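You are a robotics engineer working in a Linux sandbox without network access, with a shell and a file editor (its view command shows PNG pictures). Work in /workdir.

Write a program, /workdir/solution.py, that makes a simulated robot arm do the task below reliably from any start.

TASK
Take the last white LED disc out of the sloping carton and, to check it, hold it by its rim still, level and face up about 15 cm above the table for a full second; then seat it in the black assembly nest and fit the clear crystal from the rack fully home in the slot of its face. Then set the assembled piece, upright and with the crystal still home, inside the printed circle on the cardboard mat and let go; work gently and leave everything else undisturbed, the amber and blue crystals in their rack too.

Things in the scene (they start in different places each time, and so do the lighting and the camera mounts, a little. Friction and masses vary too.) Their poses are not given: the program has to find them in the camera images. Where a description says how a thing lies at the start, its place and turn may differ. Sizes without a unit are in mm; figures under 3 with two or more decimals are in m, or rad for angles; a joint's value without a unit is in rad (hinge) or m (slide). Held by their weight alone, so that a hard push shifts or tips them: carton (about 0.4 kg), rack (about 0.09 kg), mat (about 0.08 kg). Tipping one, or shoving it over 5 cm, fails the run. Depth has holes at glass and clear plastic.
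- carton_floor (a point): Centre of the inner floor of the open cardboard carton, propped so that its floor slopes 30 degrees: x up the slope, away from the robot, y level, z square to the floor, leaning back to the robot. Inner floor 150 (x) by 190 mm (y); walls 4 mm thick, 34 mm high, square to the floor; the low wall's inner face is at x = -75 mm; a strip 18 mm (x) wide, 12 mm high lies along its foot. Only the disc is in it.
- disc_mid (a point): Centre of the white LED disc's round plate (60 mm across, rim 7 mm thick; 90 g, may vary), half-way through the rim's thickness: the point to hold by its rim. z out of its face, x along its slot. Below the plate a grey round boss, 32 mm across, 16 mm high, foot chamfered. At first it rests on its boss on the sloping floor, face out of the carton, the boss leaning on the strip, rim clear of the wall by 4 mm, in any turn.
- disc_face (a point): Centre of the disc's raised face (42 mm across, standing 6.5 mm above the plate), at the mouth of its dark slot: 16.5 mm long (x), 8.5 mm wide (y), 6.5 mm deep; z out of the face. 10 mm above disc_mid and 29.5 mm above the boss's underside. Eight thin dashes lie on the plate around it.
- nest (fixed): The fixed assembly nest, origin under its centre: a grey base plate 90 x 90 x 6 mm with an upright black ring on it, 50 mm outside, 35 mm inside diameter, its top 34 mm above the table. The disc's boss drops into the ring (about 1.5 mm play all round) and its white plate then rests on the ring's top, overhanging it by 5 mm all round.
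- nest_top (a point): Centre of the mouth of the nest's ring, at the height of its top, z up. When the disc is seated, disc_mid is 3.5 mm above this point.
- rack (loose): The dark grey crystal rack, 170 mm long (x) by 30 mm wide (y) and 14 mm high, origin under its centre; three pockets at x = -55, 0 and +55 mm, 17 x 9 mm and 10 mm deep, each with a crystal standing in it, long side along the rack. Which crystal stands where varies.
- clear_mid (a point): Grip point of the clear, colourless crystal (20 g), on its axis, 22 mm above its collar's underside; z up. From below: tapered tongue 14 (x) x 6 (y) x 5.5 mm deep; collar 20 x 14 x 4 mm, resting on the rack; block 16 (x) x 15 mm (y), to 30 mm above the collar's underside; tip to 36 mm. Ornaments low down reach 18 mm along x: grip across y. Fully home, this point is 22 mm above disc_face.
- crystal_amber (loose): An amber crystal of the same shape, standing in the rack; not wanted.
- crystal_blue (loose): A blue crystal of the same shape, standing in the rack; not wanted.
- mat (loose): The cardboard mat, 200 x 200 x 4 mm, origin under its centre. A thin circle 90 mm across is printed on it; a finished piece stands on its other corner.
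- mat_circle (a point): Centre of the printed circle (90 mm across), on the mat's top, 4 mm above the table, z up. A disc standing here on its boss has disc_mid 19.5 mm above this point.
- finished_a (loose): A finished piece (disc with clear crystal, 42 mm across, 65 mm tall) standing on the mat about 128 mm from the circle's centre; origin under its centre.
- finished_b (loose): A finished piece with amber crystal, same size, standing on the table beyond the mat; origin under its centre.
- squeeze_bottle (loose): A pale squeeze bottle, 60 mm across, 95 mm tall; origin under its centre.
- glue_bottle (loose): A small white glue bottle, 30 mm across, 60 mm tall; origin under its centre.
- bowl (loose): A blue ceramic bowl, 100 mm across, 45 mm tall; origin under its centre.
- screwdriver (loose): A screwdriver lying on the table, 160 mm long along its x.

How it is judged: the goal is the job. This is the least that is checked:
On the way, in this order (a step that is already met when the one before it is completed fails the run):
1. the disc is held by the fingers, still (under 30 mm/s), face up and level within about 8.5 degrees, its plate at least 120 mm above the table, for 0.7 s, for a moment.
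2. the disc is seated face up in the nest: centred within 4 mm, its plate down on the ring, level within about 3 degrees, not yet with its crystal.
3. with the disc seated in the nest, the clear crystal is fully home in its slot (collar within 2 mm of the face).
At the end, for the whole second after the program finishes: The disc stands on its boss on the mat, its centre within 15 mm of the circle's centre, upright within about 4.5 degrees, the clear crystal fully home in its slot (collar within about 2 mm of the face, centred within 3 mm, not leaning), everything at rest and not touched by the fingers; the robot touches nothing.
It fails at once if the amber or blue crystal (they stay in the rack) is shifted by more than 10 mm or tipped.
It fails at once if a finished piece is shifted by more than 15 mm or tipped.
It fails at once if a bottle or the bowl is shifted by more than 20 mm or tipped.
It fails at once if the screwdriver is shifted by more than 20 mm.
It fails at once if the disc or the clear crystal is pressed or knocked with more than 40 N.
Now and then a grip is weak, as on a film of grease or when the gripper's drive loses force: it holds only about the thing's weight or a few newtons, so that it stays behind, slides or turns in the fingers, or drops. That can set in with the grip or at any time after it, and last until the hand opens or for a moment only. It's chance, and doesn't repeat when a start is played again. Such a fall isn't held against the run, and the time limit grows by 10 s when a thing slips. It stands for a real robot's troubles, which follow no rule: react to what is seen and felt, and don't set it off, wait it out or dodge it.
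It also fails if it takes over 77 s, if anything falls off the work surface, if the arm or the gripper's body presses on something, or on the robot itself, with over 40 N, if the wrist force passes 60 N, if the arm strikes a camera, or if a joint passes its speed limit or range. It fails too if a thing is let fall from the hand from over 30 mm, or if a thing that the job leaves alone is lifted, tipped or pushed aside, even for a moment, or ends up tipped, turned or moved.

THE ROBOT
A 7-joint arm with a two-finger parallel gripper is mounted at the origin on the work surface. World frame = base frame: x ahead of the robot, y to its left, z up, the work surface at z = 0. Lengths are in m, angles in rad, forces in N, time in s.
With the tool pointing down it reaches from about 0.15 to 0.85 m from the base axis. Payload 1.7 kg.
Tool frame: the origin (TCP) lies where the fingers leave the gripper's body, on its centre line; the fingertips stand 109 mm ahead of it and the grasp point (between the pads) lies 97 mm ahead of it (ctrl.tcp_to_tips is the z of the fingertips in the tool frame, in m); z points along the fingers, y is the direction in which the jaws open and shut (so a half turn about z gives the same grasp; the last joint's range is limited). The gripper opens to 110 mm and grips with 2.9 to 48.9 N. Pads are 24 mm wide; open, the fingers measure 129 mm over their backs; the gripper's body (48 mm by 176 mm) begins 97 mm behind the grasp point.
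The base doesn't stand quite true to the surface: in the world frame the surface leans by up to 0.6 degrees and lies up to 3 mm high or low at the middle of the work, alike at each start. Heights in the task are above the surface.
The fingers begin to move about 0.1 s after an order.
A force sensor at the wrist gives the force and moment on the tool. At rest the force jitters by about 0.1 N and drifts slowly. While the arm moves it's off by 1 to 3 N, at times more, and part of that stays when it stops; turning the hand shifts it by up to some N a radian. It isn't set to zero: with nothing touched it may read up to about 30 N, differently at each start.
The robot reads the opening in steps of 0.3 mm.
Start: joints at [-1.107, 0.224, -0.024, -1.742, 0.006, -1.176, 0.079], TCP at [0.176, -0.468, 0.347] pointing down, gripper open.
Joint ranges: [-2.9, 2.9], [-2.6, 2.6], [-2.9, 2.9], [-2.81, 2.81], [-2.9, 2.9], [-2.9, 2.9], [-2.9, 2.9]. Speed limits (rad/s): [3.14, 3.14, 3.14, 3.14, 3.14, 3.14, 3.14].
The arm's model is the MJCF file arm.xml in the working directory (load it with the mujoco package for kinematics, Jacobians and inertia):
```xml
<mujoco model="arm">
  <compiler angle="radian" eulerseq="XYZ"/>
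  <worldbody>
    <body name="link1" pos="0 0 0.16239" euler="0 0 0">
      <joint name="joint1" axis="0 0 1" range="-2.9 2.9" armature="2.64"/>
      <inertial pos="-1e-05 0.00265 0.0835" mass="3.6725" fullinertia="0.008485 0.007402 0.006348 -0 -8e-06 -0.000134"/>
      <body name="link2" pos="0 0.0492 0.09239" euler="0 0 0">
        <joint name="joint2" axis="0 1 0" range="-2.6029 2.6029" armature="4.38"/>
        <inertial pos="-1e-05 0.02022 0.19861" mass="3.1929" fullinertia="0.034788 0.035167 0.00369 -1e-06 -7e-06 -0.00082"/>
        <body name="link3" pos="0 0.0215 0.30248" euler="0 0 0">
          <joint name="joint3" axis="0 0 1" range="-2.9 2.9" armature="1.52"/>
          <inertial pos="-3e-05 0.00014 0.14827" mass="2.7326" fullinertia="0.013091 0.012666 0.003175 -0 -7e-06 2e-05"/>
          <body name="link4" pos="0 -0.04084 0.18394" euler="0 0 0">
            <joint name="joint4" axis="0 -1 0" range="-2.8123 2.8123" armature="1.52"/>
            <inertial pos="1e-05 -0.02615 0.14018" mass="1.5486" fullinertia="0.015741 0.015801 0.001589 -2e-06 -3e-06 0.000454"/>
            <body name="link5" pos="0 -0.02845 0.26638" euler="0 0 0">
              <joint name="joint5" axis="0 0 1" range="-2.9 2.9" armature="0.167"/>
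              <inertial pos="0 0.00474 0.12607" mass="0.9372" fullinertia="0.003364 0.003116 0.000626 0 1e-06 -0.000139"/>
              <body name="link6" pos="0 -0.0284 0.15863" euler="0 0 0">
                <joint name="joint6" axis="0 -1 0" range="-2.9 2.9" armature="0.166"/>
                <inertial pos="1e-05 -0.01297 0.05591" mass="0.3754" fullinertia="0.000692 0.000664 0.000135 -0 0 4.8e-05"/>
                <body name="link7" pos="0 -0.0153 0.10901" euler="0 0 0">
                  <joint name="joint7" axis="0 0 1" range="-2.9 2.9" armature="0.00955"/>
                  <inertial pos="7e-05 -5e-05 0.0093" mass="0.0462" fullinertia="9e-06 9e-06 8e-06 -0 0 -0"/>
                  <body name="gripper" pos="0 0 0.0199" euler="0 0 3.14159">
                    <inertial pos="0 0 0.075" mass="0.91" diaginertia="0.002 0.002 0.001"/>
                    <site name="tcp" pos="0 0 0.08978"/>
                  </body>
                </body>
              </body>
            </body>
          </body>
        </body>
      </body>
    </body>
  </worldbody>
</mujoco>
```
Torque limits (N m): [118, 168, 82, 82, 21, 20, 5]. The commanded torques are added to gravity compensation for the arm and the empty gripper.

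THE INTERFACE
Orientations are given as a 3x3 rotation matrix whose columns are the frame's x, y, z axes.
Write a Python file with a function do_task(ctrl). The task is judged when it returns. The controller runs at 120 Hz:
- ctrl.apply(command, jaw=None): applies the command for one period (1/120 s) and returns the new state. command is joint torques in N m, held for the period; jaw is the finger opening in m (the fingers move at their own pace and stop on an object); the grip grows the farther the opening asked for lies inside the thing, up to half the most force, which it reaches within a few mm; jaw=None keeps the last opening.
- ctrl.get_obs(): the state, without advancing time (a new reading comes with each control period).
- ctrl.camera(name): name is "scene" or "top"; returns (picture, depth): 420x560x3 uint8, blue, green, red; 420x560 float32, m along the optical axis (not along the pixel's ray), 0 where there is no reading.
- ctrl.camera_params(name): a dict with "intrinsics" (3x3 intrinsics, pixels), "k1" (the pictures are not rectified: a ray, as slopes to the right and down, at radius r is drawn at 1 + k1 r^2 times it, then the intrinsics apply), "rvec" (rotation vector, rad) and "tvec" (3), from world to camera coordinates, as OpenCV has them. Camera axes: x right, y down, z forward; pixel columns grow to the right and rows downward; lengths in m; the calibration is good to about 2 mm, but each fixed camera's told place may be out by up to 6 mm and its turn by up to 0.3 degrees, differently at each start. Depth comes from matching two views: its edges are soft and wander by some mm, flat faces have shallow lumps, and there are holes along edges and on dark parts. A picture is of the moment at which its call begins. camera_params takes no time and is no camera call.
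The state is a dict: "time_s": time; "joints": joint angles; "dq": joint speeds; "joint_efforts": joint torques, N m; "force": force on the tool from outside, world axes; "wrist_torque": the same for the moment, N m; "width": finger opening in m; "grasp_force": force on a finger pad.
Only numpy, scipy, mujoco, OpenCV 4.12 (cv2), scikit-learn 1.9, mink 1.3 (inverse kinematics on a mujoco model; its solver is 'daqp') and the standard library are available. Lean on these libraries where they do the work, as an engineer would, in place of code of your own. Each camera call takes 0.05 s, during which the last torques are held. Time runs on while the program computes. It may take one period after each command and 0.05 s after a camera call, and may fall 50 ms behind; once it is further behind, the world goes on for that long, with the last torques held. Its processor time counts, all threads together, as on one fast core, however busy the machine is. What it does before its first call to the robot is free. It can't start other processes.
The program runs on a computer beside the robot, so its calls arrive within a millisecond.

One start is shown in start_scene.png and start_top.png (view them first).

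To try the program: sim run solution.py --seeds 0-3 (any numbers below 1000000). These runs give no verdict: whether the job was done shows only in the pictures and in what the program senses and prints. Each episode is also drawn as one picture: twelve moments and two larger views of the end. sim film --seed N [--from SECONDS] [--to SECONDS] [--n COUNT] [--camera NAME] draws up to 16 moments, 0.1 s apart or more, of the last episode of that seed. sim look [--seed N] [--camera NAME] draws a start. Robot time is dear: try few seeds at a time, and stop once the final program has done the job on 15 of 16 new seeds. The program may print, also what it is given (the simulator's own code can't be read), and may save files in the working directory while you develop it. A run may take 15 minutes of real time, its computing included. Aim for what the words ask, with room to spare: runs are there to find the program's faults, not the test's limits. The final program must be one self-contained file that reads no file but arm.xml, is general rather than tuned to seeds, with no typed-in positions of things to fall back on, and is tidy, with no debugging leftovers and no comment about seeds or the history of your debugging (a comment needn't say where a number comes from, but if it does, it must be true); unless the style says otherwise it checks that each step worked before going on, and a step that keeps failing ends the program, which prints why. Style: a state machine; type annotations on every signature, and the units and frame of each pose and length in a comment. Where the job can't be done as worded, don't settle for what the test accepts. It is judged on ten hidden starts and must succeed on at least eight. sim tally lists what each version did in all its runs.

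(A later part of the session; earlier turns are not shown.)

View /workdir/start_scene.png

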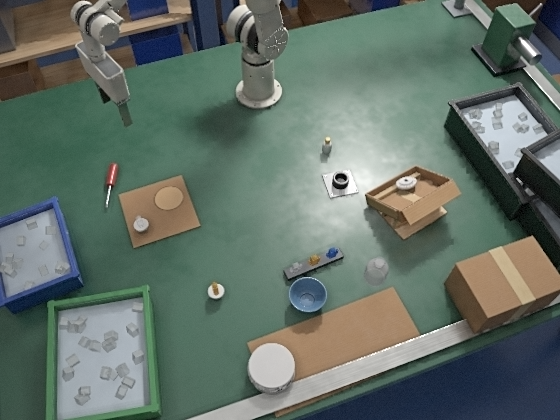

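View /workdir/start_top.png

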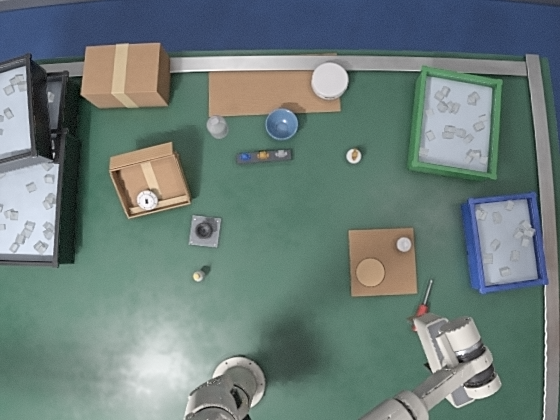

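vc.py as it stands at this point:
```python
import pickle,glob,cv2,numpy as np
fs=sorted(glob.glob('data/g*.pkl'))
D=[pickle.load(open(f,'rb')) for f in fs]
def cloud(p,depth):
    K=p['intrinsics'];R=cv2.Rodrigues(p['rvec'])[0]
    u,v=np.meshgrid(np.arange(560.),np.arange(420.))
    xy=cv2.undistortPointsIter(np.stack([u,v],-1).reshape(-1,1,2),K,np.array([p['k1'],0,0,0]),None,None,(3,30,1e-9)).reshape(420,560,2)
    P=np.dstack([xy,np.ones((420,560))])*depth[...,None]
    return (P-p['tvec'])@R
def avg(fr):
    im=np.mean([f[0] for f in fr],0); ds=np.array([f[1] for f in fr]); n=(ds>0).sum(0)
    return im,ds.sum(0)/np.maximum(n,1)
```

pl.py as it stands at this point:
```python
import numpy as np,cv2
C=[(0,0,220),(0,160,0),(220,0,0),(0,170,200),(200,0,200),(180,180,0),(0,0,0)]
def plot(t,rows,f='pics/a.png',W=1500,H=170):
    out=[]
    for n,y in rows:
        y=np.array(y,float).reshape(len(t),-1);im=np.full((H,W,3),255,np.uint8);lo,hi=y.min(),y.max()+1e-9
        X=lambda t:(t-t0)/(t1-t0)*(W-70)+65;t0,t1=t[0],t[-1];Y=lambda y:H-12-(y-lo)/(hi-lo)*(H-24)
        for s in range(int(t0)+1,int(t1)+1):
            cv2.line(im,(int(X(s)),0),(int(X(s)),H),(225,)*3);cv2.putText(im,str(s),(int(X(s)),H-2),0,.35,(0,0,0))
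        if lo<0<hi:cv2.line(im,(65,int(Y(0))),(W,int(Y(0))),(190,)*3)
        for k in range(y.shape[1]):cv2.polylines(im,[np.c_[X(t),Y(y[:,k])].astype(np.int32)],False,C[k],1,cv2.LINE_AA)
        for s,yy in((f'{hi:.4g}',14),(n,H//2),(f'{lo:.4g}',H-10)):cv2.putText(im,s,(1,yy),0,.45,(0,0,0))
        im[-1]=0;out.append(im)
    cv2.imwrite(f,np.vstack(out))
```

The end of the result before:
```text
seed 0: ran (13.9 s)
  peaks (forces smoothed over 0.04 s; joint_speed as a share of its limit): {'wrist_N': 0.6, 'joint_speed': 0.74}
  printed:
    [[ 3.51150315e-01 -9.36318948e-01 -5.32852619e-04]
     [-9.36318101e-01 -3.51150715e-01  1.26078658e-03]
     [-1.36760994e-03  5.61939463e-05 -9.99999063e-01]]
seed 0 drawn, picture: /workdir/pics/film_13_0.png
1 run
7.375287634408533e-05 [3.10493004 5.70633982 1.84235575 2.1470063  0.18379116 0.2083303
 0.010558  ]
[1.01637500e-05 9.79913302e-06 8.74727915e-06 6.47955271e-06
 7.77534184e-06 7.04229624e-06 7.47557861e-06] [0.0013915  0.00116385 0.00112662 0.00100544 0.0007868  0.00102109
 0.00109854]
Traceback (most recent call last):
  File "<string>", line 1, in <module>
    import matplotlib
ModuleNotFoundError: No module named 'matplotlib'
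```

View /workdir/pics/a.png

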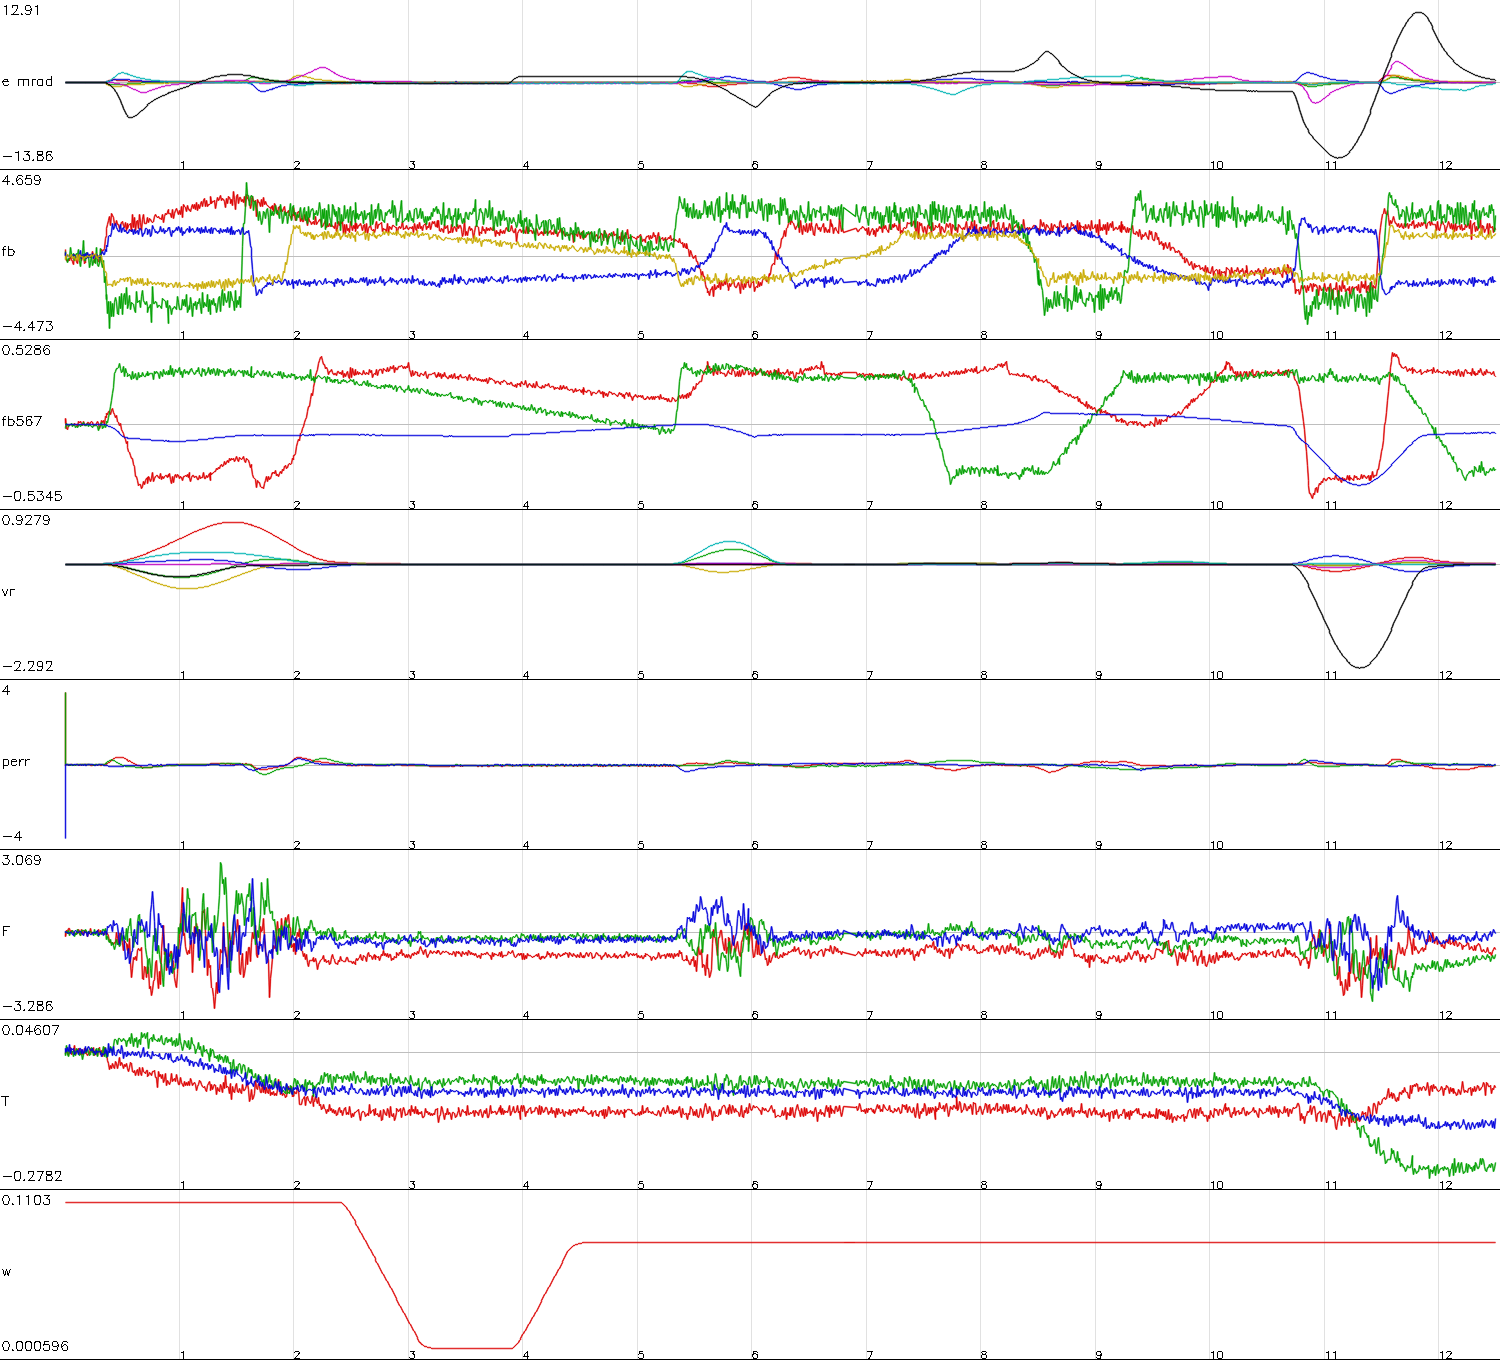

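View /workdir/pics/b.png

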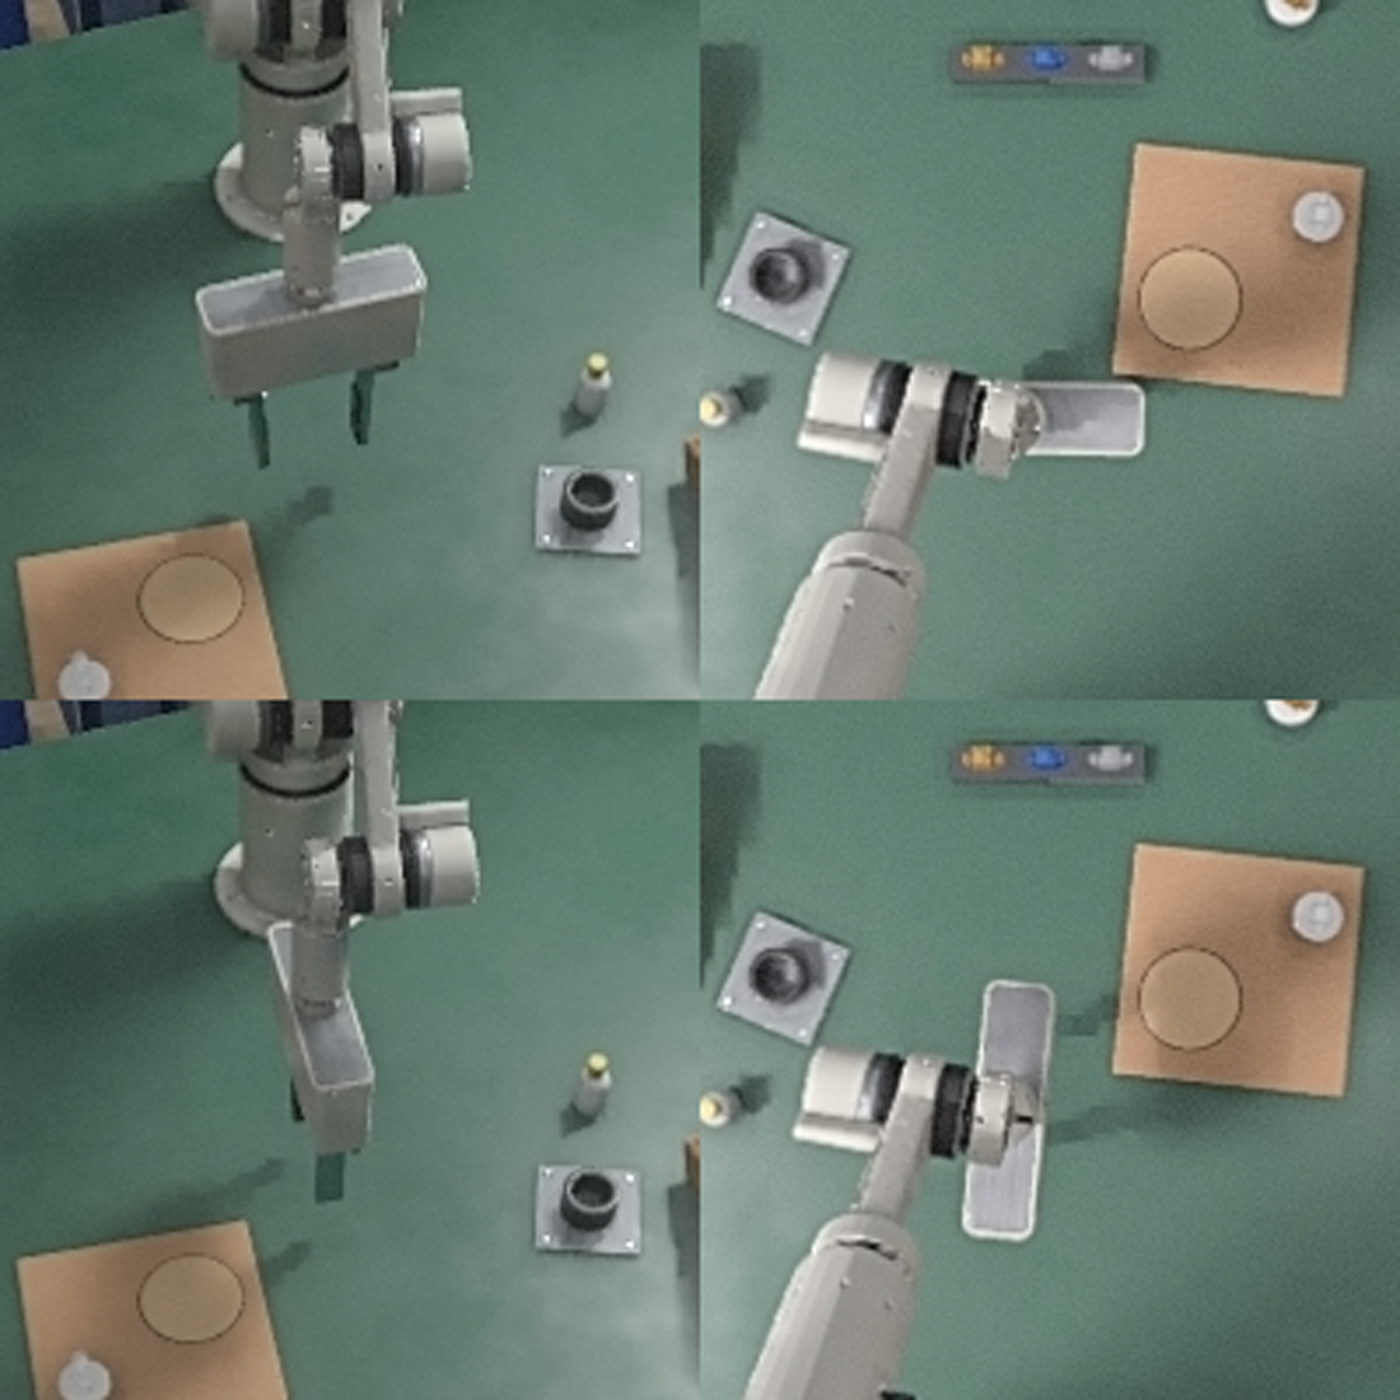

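```bash
cd /workdir; cat > part_head.py <<'E'
"""Fit the clear crystal into the LED disc and set the piece on the mat.

Units are m, rad, s and N throughout; pixels are named as such.

Frames:
  world  the robot's base frame.
  bench  nearly the world frame, but with z = 0 on the table and z square to it, and placed as
         the top camera sees things. Touching the fixed nest ties it to the world frame.
         Every pose is in this frame unless its comment names another.
  hand   the tool frame moved to the grasp point: z along the fingers, y across the jaws.
"""
from __future__ import annotations

import itertools
from collections import deque
from dataclasses import dataclass
from enum import Enum, auto
from typing import Any, Callable

import cv2
import mink
import mujoco
import numpy as np
from scipy import ndimage, optimize
from scipy.spatial.transform import Rotation

Array = np.ndarray
UP = np.array([0.0, 0.0, 1.0])

# The disc: lengths in m in its own frame, heights from disc_mid.
DISC_RADIUS = 0.030
RIM_HALF = 0.0035
FACE_RADIUS = 0.021
FACE_HEIGHT = 0.010
SLOT_DEPTH = 0.0065
BOSS_DEPTH = 0.0195
# The crystal: lengths in m in its own frame, heights from its collar's underside.
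CRYSTAL_WIDTH = 0.015
CRYSTAL_GRIP = 0.022
CRYSTAL_MIDDLE = 0.014  # about where the centre of its outline lies
TONGUE_DEPTH = 0.0055
# The fixtures: lengths in m, heights above the table.
RING_RADIUS = 0.025
RING_TOP = 0.034
PLATE_HALF = 0.045
PLATE_TOP = 0.006
RACK_TOP = 0.014
POCKET_PITCH = 0.055
MAT_TOP = 0.004
CIRCLE_RADIUS = 0.045
CARTON_SLOPE = np.radians(30.0)  # rad from level


class StepFailed(Exception):
    """A step did not have the effect it should have had."""


@dataclass(frozen=True)
class Pose:
    """A frame: origin p (m) and axes R (columns), both in its parent frame."""

    p: Array
    R: Array

    def moved(self, shift: Array) -> Pose:
        """The same frame, shifted (m, parent frame)."""
        return Pose(self.p + shift, self.R)

    def place(self, points: Array) -> Array:
        """Points (m) from this frame to the parent frame."""
        return points @ self.R.T + self.p

    def local(self, points: Array) -> Array:
        """Points (m) from the parent frame to this frame."""
        return (points - self.p) @ self.R


def unit(vector: Array) -> Array:
    return vector / np.linalg.norm(vector, axis=-1, keepdims=True)


def turned(yaw: float) -> Array:
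    """Upright axes, turned by yaw (rad) about z."""
    return Rotation.from_euler("z", yaw).as_matrix()


def leaning(normal: Array) -> Array:
    """The least rotation that takes z to the given direction."""
    return Rotation.align_vectors(normal, UP)[0].as_matrix()


def heading(vector: Array) -> float:
    """A vector's direction about z, rad."""
    return float(np.arctan2(vector[1], vector[0]))


def tilt(normal: Array) -> float:
    """A unit vector's angle from z, rad."""
    return float(np.arccos(np.clip(normal[2], -1.0, 1.0)))


def spokes(count: int) -> Array:
    """Unit vectors spread evenly round the x-y plane."""
    angle = np.arange(count) * 2 * np.pi / count
    return np.c_[np.cos(angle), np.sin(angle), np.zeros(count)]


E
cat > part_vis.py <<'E'
# ---------------------------------------------------------------------------------- seeing

def fit_plane(points: Array, inliers: Array, band: float) -> tuple[Array, Array]:
    """Centre (m) and upward normal of the plane grown from the inliers to all within band (m)."""
    for _ in range(5):
        centre = points[inliers].mean(axis=0)
        normal = np.linalg.eigh(np.cov(points[inliers].T))[1][:, 0]
        inliers = np.abs((points - centre) @ normal) < band
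    return centre, normal * np.sign(normal[2])


class Camera:
    """A fixed camera. Its pose is in the world frame until level() puts it in the bench frame."""

    def __init__(self, params: dict[str, Any], shape: tuple[int, int]) -> None:
        self.matrix = np.asarray(params["intrinsics"], float)
        self.k1 = float(params["k1"])
        axes = Rotation.from_rotvec(np.ravel(params["rvec"])).as_matrix().T
        self.pose = Pose(-axes @ np.ravel(params["tvec"]), axes)
        pixels = np.indices(shape, np.float32)[::-1].reshape(2, -1).T
        slopes = cv2.undistortPoints(pixels[:, None], self.matrix, np.array([self.k1, 0, 0, 0]))
        self.rays = np.dstack([slopes.reshape(*shape, 2), np.ones(shape)])  # camera frame, z = 1

    def level(self, depth: Array) -> Array:
        """Put the table seen in the depth picture (m) at z = 0; return its normal, world frame."""
        points = self.pose.place(self.rays[::4, ::4] * depth[::4, ::4, None]).reshape(-1, 3)
        points = points[(points[:, 0] > 0.1) & (np.hypot(points[:, 0], points[:, 1]) < 0.8)]
        centre, normal = fit_plane(points, np.abs(points[:, 2]) < 0.025, 0.005)
        self.pose = Pose(np.r_[self.pose.p[:2], (self.pose.p - centre) @ normal],
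                         leaning(normal).T @ self.pose.R)
        return normal

    def project(self, points: Array) -> Array:
        """Pixels (column, row) of points (m)."""
        local = self.pose.local(points)
        slopes = local[..., :2] / local[..., 2:]
        slopes = slopes * (1 + self.k1 * np.sum(slopes**2, axis=-1, keepdims=True))
        return slopes @ self.matrix[:2, :2].T + self.matrix[:2, 2]

    def sample(self, image: Array, points: Array) -> Array:
        """The image's values where a 2-D grid of points (m) is drawn."""
        pixels = self.project(points).astype(np.float32)
        return cv2.remap(image, pixels, None, cv2.INTER_CUBIC)

    def slide(self, point: Array, origin: Array, normal: Array) -> Array:
        """Where the line of sight to a point (m) meets the plane through origin (m)."""
        ray = point - self.pose.p
        return self.pose.p + ray * ((origin - self.pose.p) @ normal / (ray @ normal))[..., None]

    def on_level(self, mask: Array, height: float) -> Array:
        """Where the masked pixels' lines of sight pass a height (m)."""
        return self.slide(self.pose.place(self.rays[mask]), height * UP, UP)


class View:
    """A colour and depth (m) picture, with the maps that the finders work on."""

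    def __init__(self, camera: Camera, colour: Array, depth: Array) -> None:
        self.camera = camera
        self.colour = colour.astype(np.float32)
        blue, green, red = cv2.split(self.colour)
        self.white = np.minimum(np.minimum(blue, green), red)
        self.value = np.maximum(np.maximum(blue, green), red)
        self.holes = depth <= 0
        self.points = camera.pose.place(camera.rays * depth[..., None])  # m
        self.points[self.holes] = camera.on_level(self.holes, 0.0)
        self.height = self.points[..., 2].astype(np.float32)  # m; 0 in holes
        reach = np.hypot(self.points[..., 0], self.points[..., 1])
        self.in_reach = (reach > 0.15) & (reach < 0.85) & (self.points[..., 0] > 0)

    def edge_strength(self, points: Array, outward: Array) -> Array:
        """Colour step across a contour at its points (m), compressed so that no part dominates."""
        inner, outer = self.camera.sample(
            self.colour, np.stack([points - 0.0012 * outward, points + 0.0012 * outward]))
        return np.sqrt(np.linalg.norm(inner - outer, axis=-1) + 4.0)


def best_match(view: View, height: float, radius: float,
               layers: list[tuple[Array, Callable[[Array], Array]]]) -> tuple[Array, float]:
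    """Place (m) within reach and score of a round pattern at a height (m).

    Each layer is an image and its expected profile over the distance (m), out to radius (m).
    """
    cell = 0.002  # m
    x, y = np.meshgrid(np.arange(0.1, 0.9, cell), np.arange(-0.7, 0.7, cell), indexing="ij")
    grid = np.dstack([x, y, np.full_like(x, height)])
    half = round(radius / cell)
    distance = cell * np.hypot(*np.mgrid[-half:half + 1, -half:half + 1])
    score = np.mean([cv2.matchTemplate(view.camera.sample(image, grid),
                                       profile(distance).astype(np.float32), cv2.TM_CCOEFF_NORMED)
                     for image, profile in layers], axis=0)
    _, best, _, (column, row) = cv2.minMaxLoc(score)
    return grid[row + half, column + half], best


def climb(score: Callable[[Array], float], start: Array, steps: list[float]) -> Array:
    """The local maximum of score near start, searched on the scale of the given steps."""
    simplex = np.vstack([np.zeros(len(steps)), np.eye(len(steps))])
    found = optimize.minimize(lambda u: -score(start + u * steps), simplex[0], method="Nelder-Mead",
                              options={"initial_simplex": simplex, "xatol": 0.02, "fatol": 1e-2})
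    return start + found.x * steps


def cylinder_outline(camera: Camera, pose: Pose, radius: float, low: float,
                     high: float) -> tuple[Array, Array]:
    """Outline points (m) and outward directions of a cylinder from low to high (m) along pose z."""
    outward = spokes(48) @ pose.R.T
    level = np.where(outward @ (camera.pose.p - pose.p) > radius, low, high)
    return pose.p + radius * outward + level[:, None] * pose.R[:, 2], outward


def find_circle(view: View) -> Array:
    """mat_circle (m)."""
    lines = cv2.morphologyEx(view.value, cv2.MORPH_BLACKHAT, np.ones((3, 3), np.uint8))
    centre, score = best_match(view, MAT_TOP, 0.05, [
        (np.minimum(lines, 40), lambda r: np.exp(-((r - CIRCLE_RADIUS) / 0.0025) ** 2))])
    if score < 0.4:
        raise StepFailed("the printed circle is not to be seen")
    return centre


def find_nest(view: View) -> Array:
    """nest_top (m): a dark raised ring, made exact on its outline and that of the base plate."""
    rough, score = best_match(view, RING_TOP - 0.005, 0.04, [
        (view.height, lambda r: np.exp(-((r - 0.021) / 0.009) ** 2)),
        (view.value, lambda r: r > RING_RADIUS)])
    if score < 0.45:
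        raise StepFailed("the nest is not to be seen")
    sides = np.repeat(spokes(4), 16, axis=0)
    along = np.tile(np.linspace(-0.04, 0.04, 16), 4)[:, None]
    square = PLATE_HALF * sides + along * np.cross(UP, sides) + PLATE_TOP * UP

    def fit(guess: Array) -> float:
        pose = Pose(np.r_[guess[:2], 0.0], turned(guess[2]))
        ring = cylinder_outline(view.camera, pose, RING_RADIUS, PLATE_TOP, RING_TOP)
        plate = pose.place(square), sides @ pose.R.T
        return float(view.edge_strength(*ring).sum() + view.edge_strength(*plate).sum())

    starts = [np.array([rough[0] + dx, rough[1] + dy, yaw])
              for dx, dy in itertools.product((-0.003, 0.0, 0.003), repeat=2)
              for yaw in np.radians(np.arange(0, 90, 4))]
    return np.r_[climb(fit, max(starts, key=fit), [0.001, 0.001, 0.03])[:2], RING_TOP]


@dataclass(frozen=True)
class Glass:
    """A crystal-sized hole in the depth picture."""

    mask: Array
    centre: Array  # m, taken at the height of a crystal in the rack
    tint: float  # red less blue as a share of both: amber > 0, blue < 0


def find_glass(view: View) -> list[Glass]:
    count, labels, stats, _ = cv2.connectedComponentsWithStats(
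        (view.holes & view.in_reach).astype(np.uint8), connectivity=4)
    found = []
    for label in range(1, count):
        if 20 <= stats[label, cv2.CC_STAT_AREA] <= 200:
            mask = labels == label
            blue, _, red = view.colour[mask].mean(axis=0)
            centre = view.camera.on_level(mask, RACK_TOP + CRYSTAL_MIDDLE).mean(axis=0)
            found.append(Glass(mask, centre, float((red - blue) / (red + blue))))
    return found


def find_racked_crystal(view: View) -> Pose | None:
    """clear_mid: the colourless one in an evenly spaced row with an amber and a blue crystal."""
    for trio in itertools.combinations(find_glass(view), 3):
        blue, clear, amber = sorted(trio, key=lambda glass: glass.tint)
        gaps = sorted((a.centre - b.centre for a, b in itertools.combinations(trio, 2)),
                      key=np.linalg.norm)
        misfit = np.linalg.norm(gaps, axis=1) - POCKET_PITCH * np.array([1, 1, 2])
        if np.abs(misfit).max() < 0.006 and blue.tint < -0.1 < clear.tint < 0.1 < amber.tint:
            return Pose(np.r_[clear.centre[:2], RACK_TOP + CRYSTAL_GRIP], turned(heading(gaps[2])))
    return None


def find_disc_patch(view: View) -> Array | None:
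    """Mask of the white raised patch that is as large as the disc and has a dark slot."""
    raised = view.in_reach & (view.height > 0.008) & (view.height < 0.14)
    closed = cv2.morphologyEx(view.white, cv2.MORPH_CLOSE, np.ones((5, 5), np.uint8))
    darkness = cv2.blur(closed - view.white, (3, 3)) * raised
    peaks = np.argwhere((darkness == cv2.dilate(darkness, np.ones((7, 7)))) & (darkness > 25))
    best, best_score = None, 0.0
    for row, column in peaks:
        spot = view.points[row, column]
        rings = spot + np.array([0.013, 0.016])[:, None, None] * spokes(24)
        white, value = (view.camera.sample(image, rings) for image in (view.white, view.value))
        score = np.percentile(white, 10) - view.white[row, column]
        if np.percentile(white / np.maximum(value, 1), 10) > 0.8 and score > max(best_score, 40):
            best, best_score = spot, score
    if best is None:
        return None
    near = np.linalg.norm(view.points - best, axis=-1) < DISC_RADIUS
    return near & raised & (view.white > 0.8 * view.value)


def find_carton_floor(view: View, face: Array) -> tuple[Array, Array] | None:
    """A point (m) on the sloping floor under the disc's face (m) and its normal, if there is one."""
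    distance = np.linalg.norm(view.points - face, axis=-1)
    cardboard = view.colour[..., 2] > 1.15 * view.colour[..., 0]
    points = view.points[cardboard & (distance > 0.05) & (distance < 0.14) & (view.height > 0.015)]
    normals = np.sin(CARTON_SLOPE) * spokes(90) + np.cos(CARTON_SLOPE) * UP
    votes = np.abs((points - face) @ normals.T + FACE_HEIGHT + BOSS_DEPTH - 0.002) < 0.005
    inliers = votes[:, votes.sum(axis=0).argmax()]
    if inliers.sum() < 600:
        return None
    centre, normal = fit_plane(points, inliers, 0.004)
    return centre, np.r_[np.sin(CARTON_SLOPE) * unit(normal[:2]), np.cos(CARTON_SLOPE)]


def slot_turn(view: View, disc: Pose) -> float:
    """The turn (rad) of the slot about the disc's z, from the long axis of its dark patch."""
    x, y = np.mgrid[-0.014:0.0141:0.0005, -0.014:0.0141:0.0005]
    patch = view.camera.sample(view.white, disc.place(
        np.dstack([x, y, np.full_like(x, FACE_HEIGHT - SLOT_DEPTH / 2)])))
    darkness = np.maximum(0.85 * np.median(patch) - patch, 0) * (np.hypot(x, y) < 0.014)
    moments = cv2.moments(darkness.T)
    return 0.5 * float(np.arctan2(2 * moments["mu11"], moments["mu20"] - moments["mu02"]))


def centre_disc(view: View, rough: Pose) -> Pose:
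    """disc_mid made exact within its own plane on the rim's outline, with x along the slot."""
    def shifted(shift: Array) -> Pose:
        return rough.moved(rough.R[:, :2] @ shift)

    def fit(shift: Array) -> float:
        points, outward = cylinder_outline(view.camera, shifted(shift), DISC_RADIUS,
                                           -RIM_HALF, RIM_HALF)
        return float(view.edge_strength(points, outward).sum())

    starts = np.array(list(itertools.product(np.linspace(-0.004, 0.004, 5), repeat=2)))
    disc = shifted(climb(fit, max(starts, key=fit), [0.001, 0.001]))
    return Pose(disc.p, disc.R @ turned(slot_turn(view, disc)))


def find_disc(view: View) -> Pose | None:
    """disc_mid, wherever the disc lies with its face in sight."""
    patch = find_disc_patch(view)
    if patch is None:
        return None
    points = view.points[patch]
    middle, normal = fit_plane(points, np.ones(len(points), bool), 0.008)
    face = points[np.argsort(np.linalg.norm(points - middle, axis=1))[:80]].mean(axis=0)
    floor = find_carton_floor(view, face)
    if floor is not None and normal @ floor[1] > np.cos(0.25):
        normal = floor[1]
        face = view.camera.slide(face, floor[0] + (BOSS_DEPTH + FACE_HEIGHT) * normal, normal)
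    elif tilt(normal) < 0.15:
        normal = UP
    return centre_disc(view, Pose(face - FACE_HEIGHT * normal, leaning(normal)))


E
cat part_head.py part_vis.py > vis.py
cat > v3.py <<'E'
from vc import *
from vis import *
import time
def patch(v,pose,h,s=.0004):
    x,y=np.mgrid[h:-h:-s,h:-h:-s];im=v.camera.sample(v.colour,pose.place(np.dstack([x,y,0*x]))).clip(0,255).astype(np.uint8)
    im=cv2.resize(im,(220,220));cv2.drawMarker(im,(110,110),(0,0,255),0,8);return im
rows=[]
for d in D:
    im,de=avg(d['top'][:3]);t=[time.time()];c=Camera(d['top_p'],de.shape);c.level(de);v=View(c,im,de);t+=[time.time()]
    ci=find_circle(v);t+=[time.time()];n=find_nest(v);t+=[time.time()];cr=find_racked_crystal(v);t+=[time.time()];di=find_disc(v);t+=[time.time()]
    print(ci.round(3),n.round(4),cr.p.round(4),di.p.round(4),di.R[:,2].round(2),np.diff(t).round(2))
    a=patch(v,Pose(n,np.eye(3)),.055);cv2.circle(a,(110,110),50,(0,0,255))
    rows.append(np.hstack([patch(v,Pose(ci,np.eye(3)),.06),a,patch(v,cr.moved(-.015*UP),.035),patch(v,di.moved(di.R[:,2]*.00675),.04)]))
cv2.imwrite('pics/a.png',np.hstack([np.vstack(rows[:6]),np.vstack(rows[6:])]))
E
python v3.py
```

View /workdir/pics/a.png

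```text
[ 0.442 -0.244  0.004] [0.4629 0.1096 0.034 ] [ 0.6495 -0.1758  0.036 ] [0.4834 0.3286 0.0452] [-0.5   0.02  0.87] [0.05 0.04 0.09 0.01 0.03]
[ 0.564 -0.204  0.004] [0.4644 0.035  0.034 ] [ 0.5571 -0.0553  0.036 ] [0.4878 0.1938 0.0451] [-0.49 -0.1   0.87] [0.03 0.02 0.07 0.01 0.03]
[ 0.522 -0.352  0.004] [0.5585 0.0013 0.034 ] [ 0.669  -0.0601  0.036 ] [0.4697 0.1824 0.044 ] [-0.5   0.01  0.87] [0.03 0.02 0.06 0.01 0.02]
[ 0.424 -0.24   0.004] [ 0.4873 -0.0459  0.034 ] [ 0.6731 -0.1344  0.036 ] [0.6212 0.1357 0.0447] [-0.47  0.17  0.87] [0.03 0.02 0.06 0.01 0.03]
[ 0.522 -0.224  0.004] [ 0.5138 -0.0314  0.034 ] [ 0.7001 -0.1207  0.036 ] [0.6092 0.1261 0.0471] [-0.5  -0.02  0.87] [0.02 0.02 0.06 0.01 0.02]
[ 0.43  -0.278  0.004] [ 0.5122 -0.0692  0.034 ] [ 0.7022 -0.1013  0.036 ] [0.6032 0.2705 0.0445] [-0.5   0.05  0.87] [0.03 0.02 0.06 0.01 0.03]
[ 0.398 -0.194  0.004] [0.4069 0.0686 0.034 ] [0.5175 0.0313 0.036 ] [0.4866 0.253  0.0461] [-0.49  0.1   0.87] [0.03 0.02 0.06 0.01 0.03]
[ 0.456 -0.322  0.004] [ 0.4839 -0.1363  0.034 ] [ 0.5921 -0.1174  0.036 ] [0.5648 0.163  0.0446] [-0.5   0.06  0.87] [0.03 0.02 0.07 0.01 0.02]
[ 0.462 -0.362  0.004] [ 0.4076 -0.1131  0.034 ] [ 0.6492 -0.0828  0.036 ] [0.4937 0.1968 0.0456] [-0.49 -0.11  0.87] [0.03 0.02 0.06 0.01 0.02]
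[ 0.458 -0.286  0.004] [ 0.4169 -0.1384  0.034 ] [ 0.6428 -0.1157  0.036 ] [0.5232 0.2987 0.0449] [-0.5  -0.04  0.87] [0.03 0.02 0.07 0.01 0.03]
[ 0.412 -0.328  0.004] [ 0.4252 -0.0655  0.034 ] [0.5181 0.0161 0.036 ] [0.4144 0.262  0.0448] [-0.5  -0.02  0.87] [0.03 0.02 0.06 0.01 0.02]
[ 0.462 -0.386  0.004] [0.5112 0.0039 0.034 ] [ 0.6417 -0.1326  0.036 ] [0.6453 0.1435 0.0451] [-0.49  0.1   0.87] [0.03 0.02 0.07 0.01 0.02]
```

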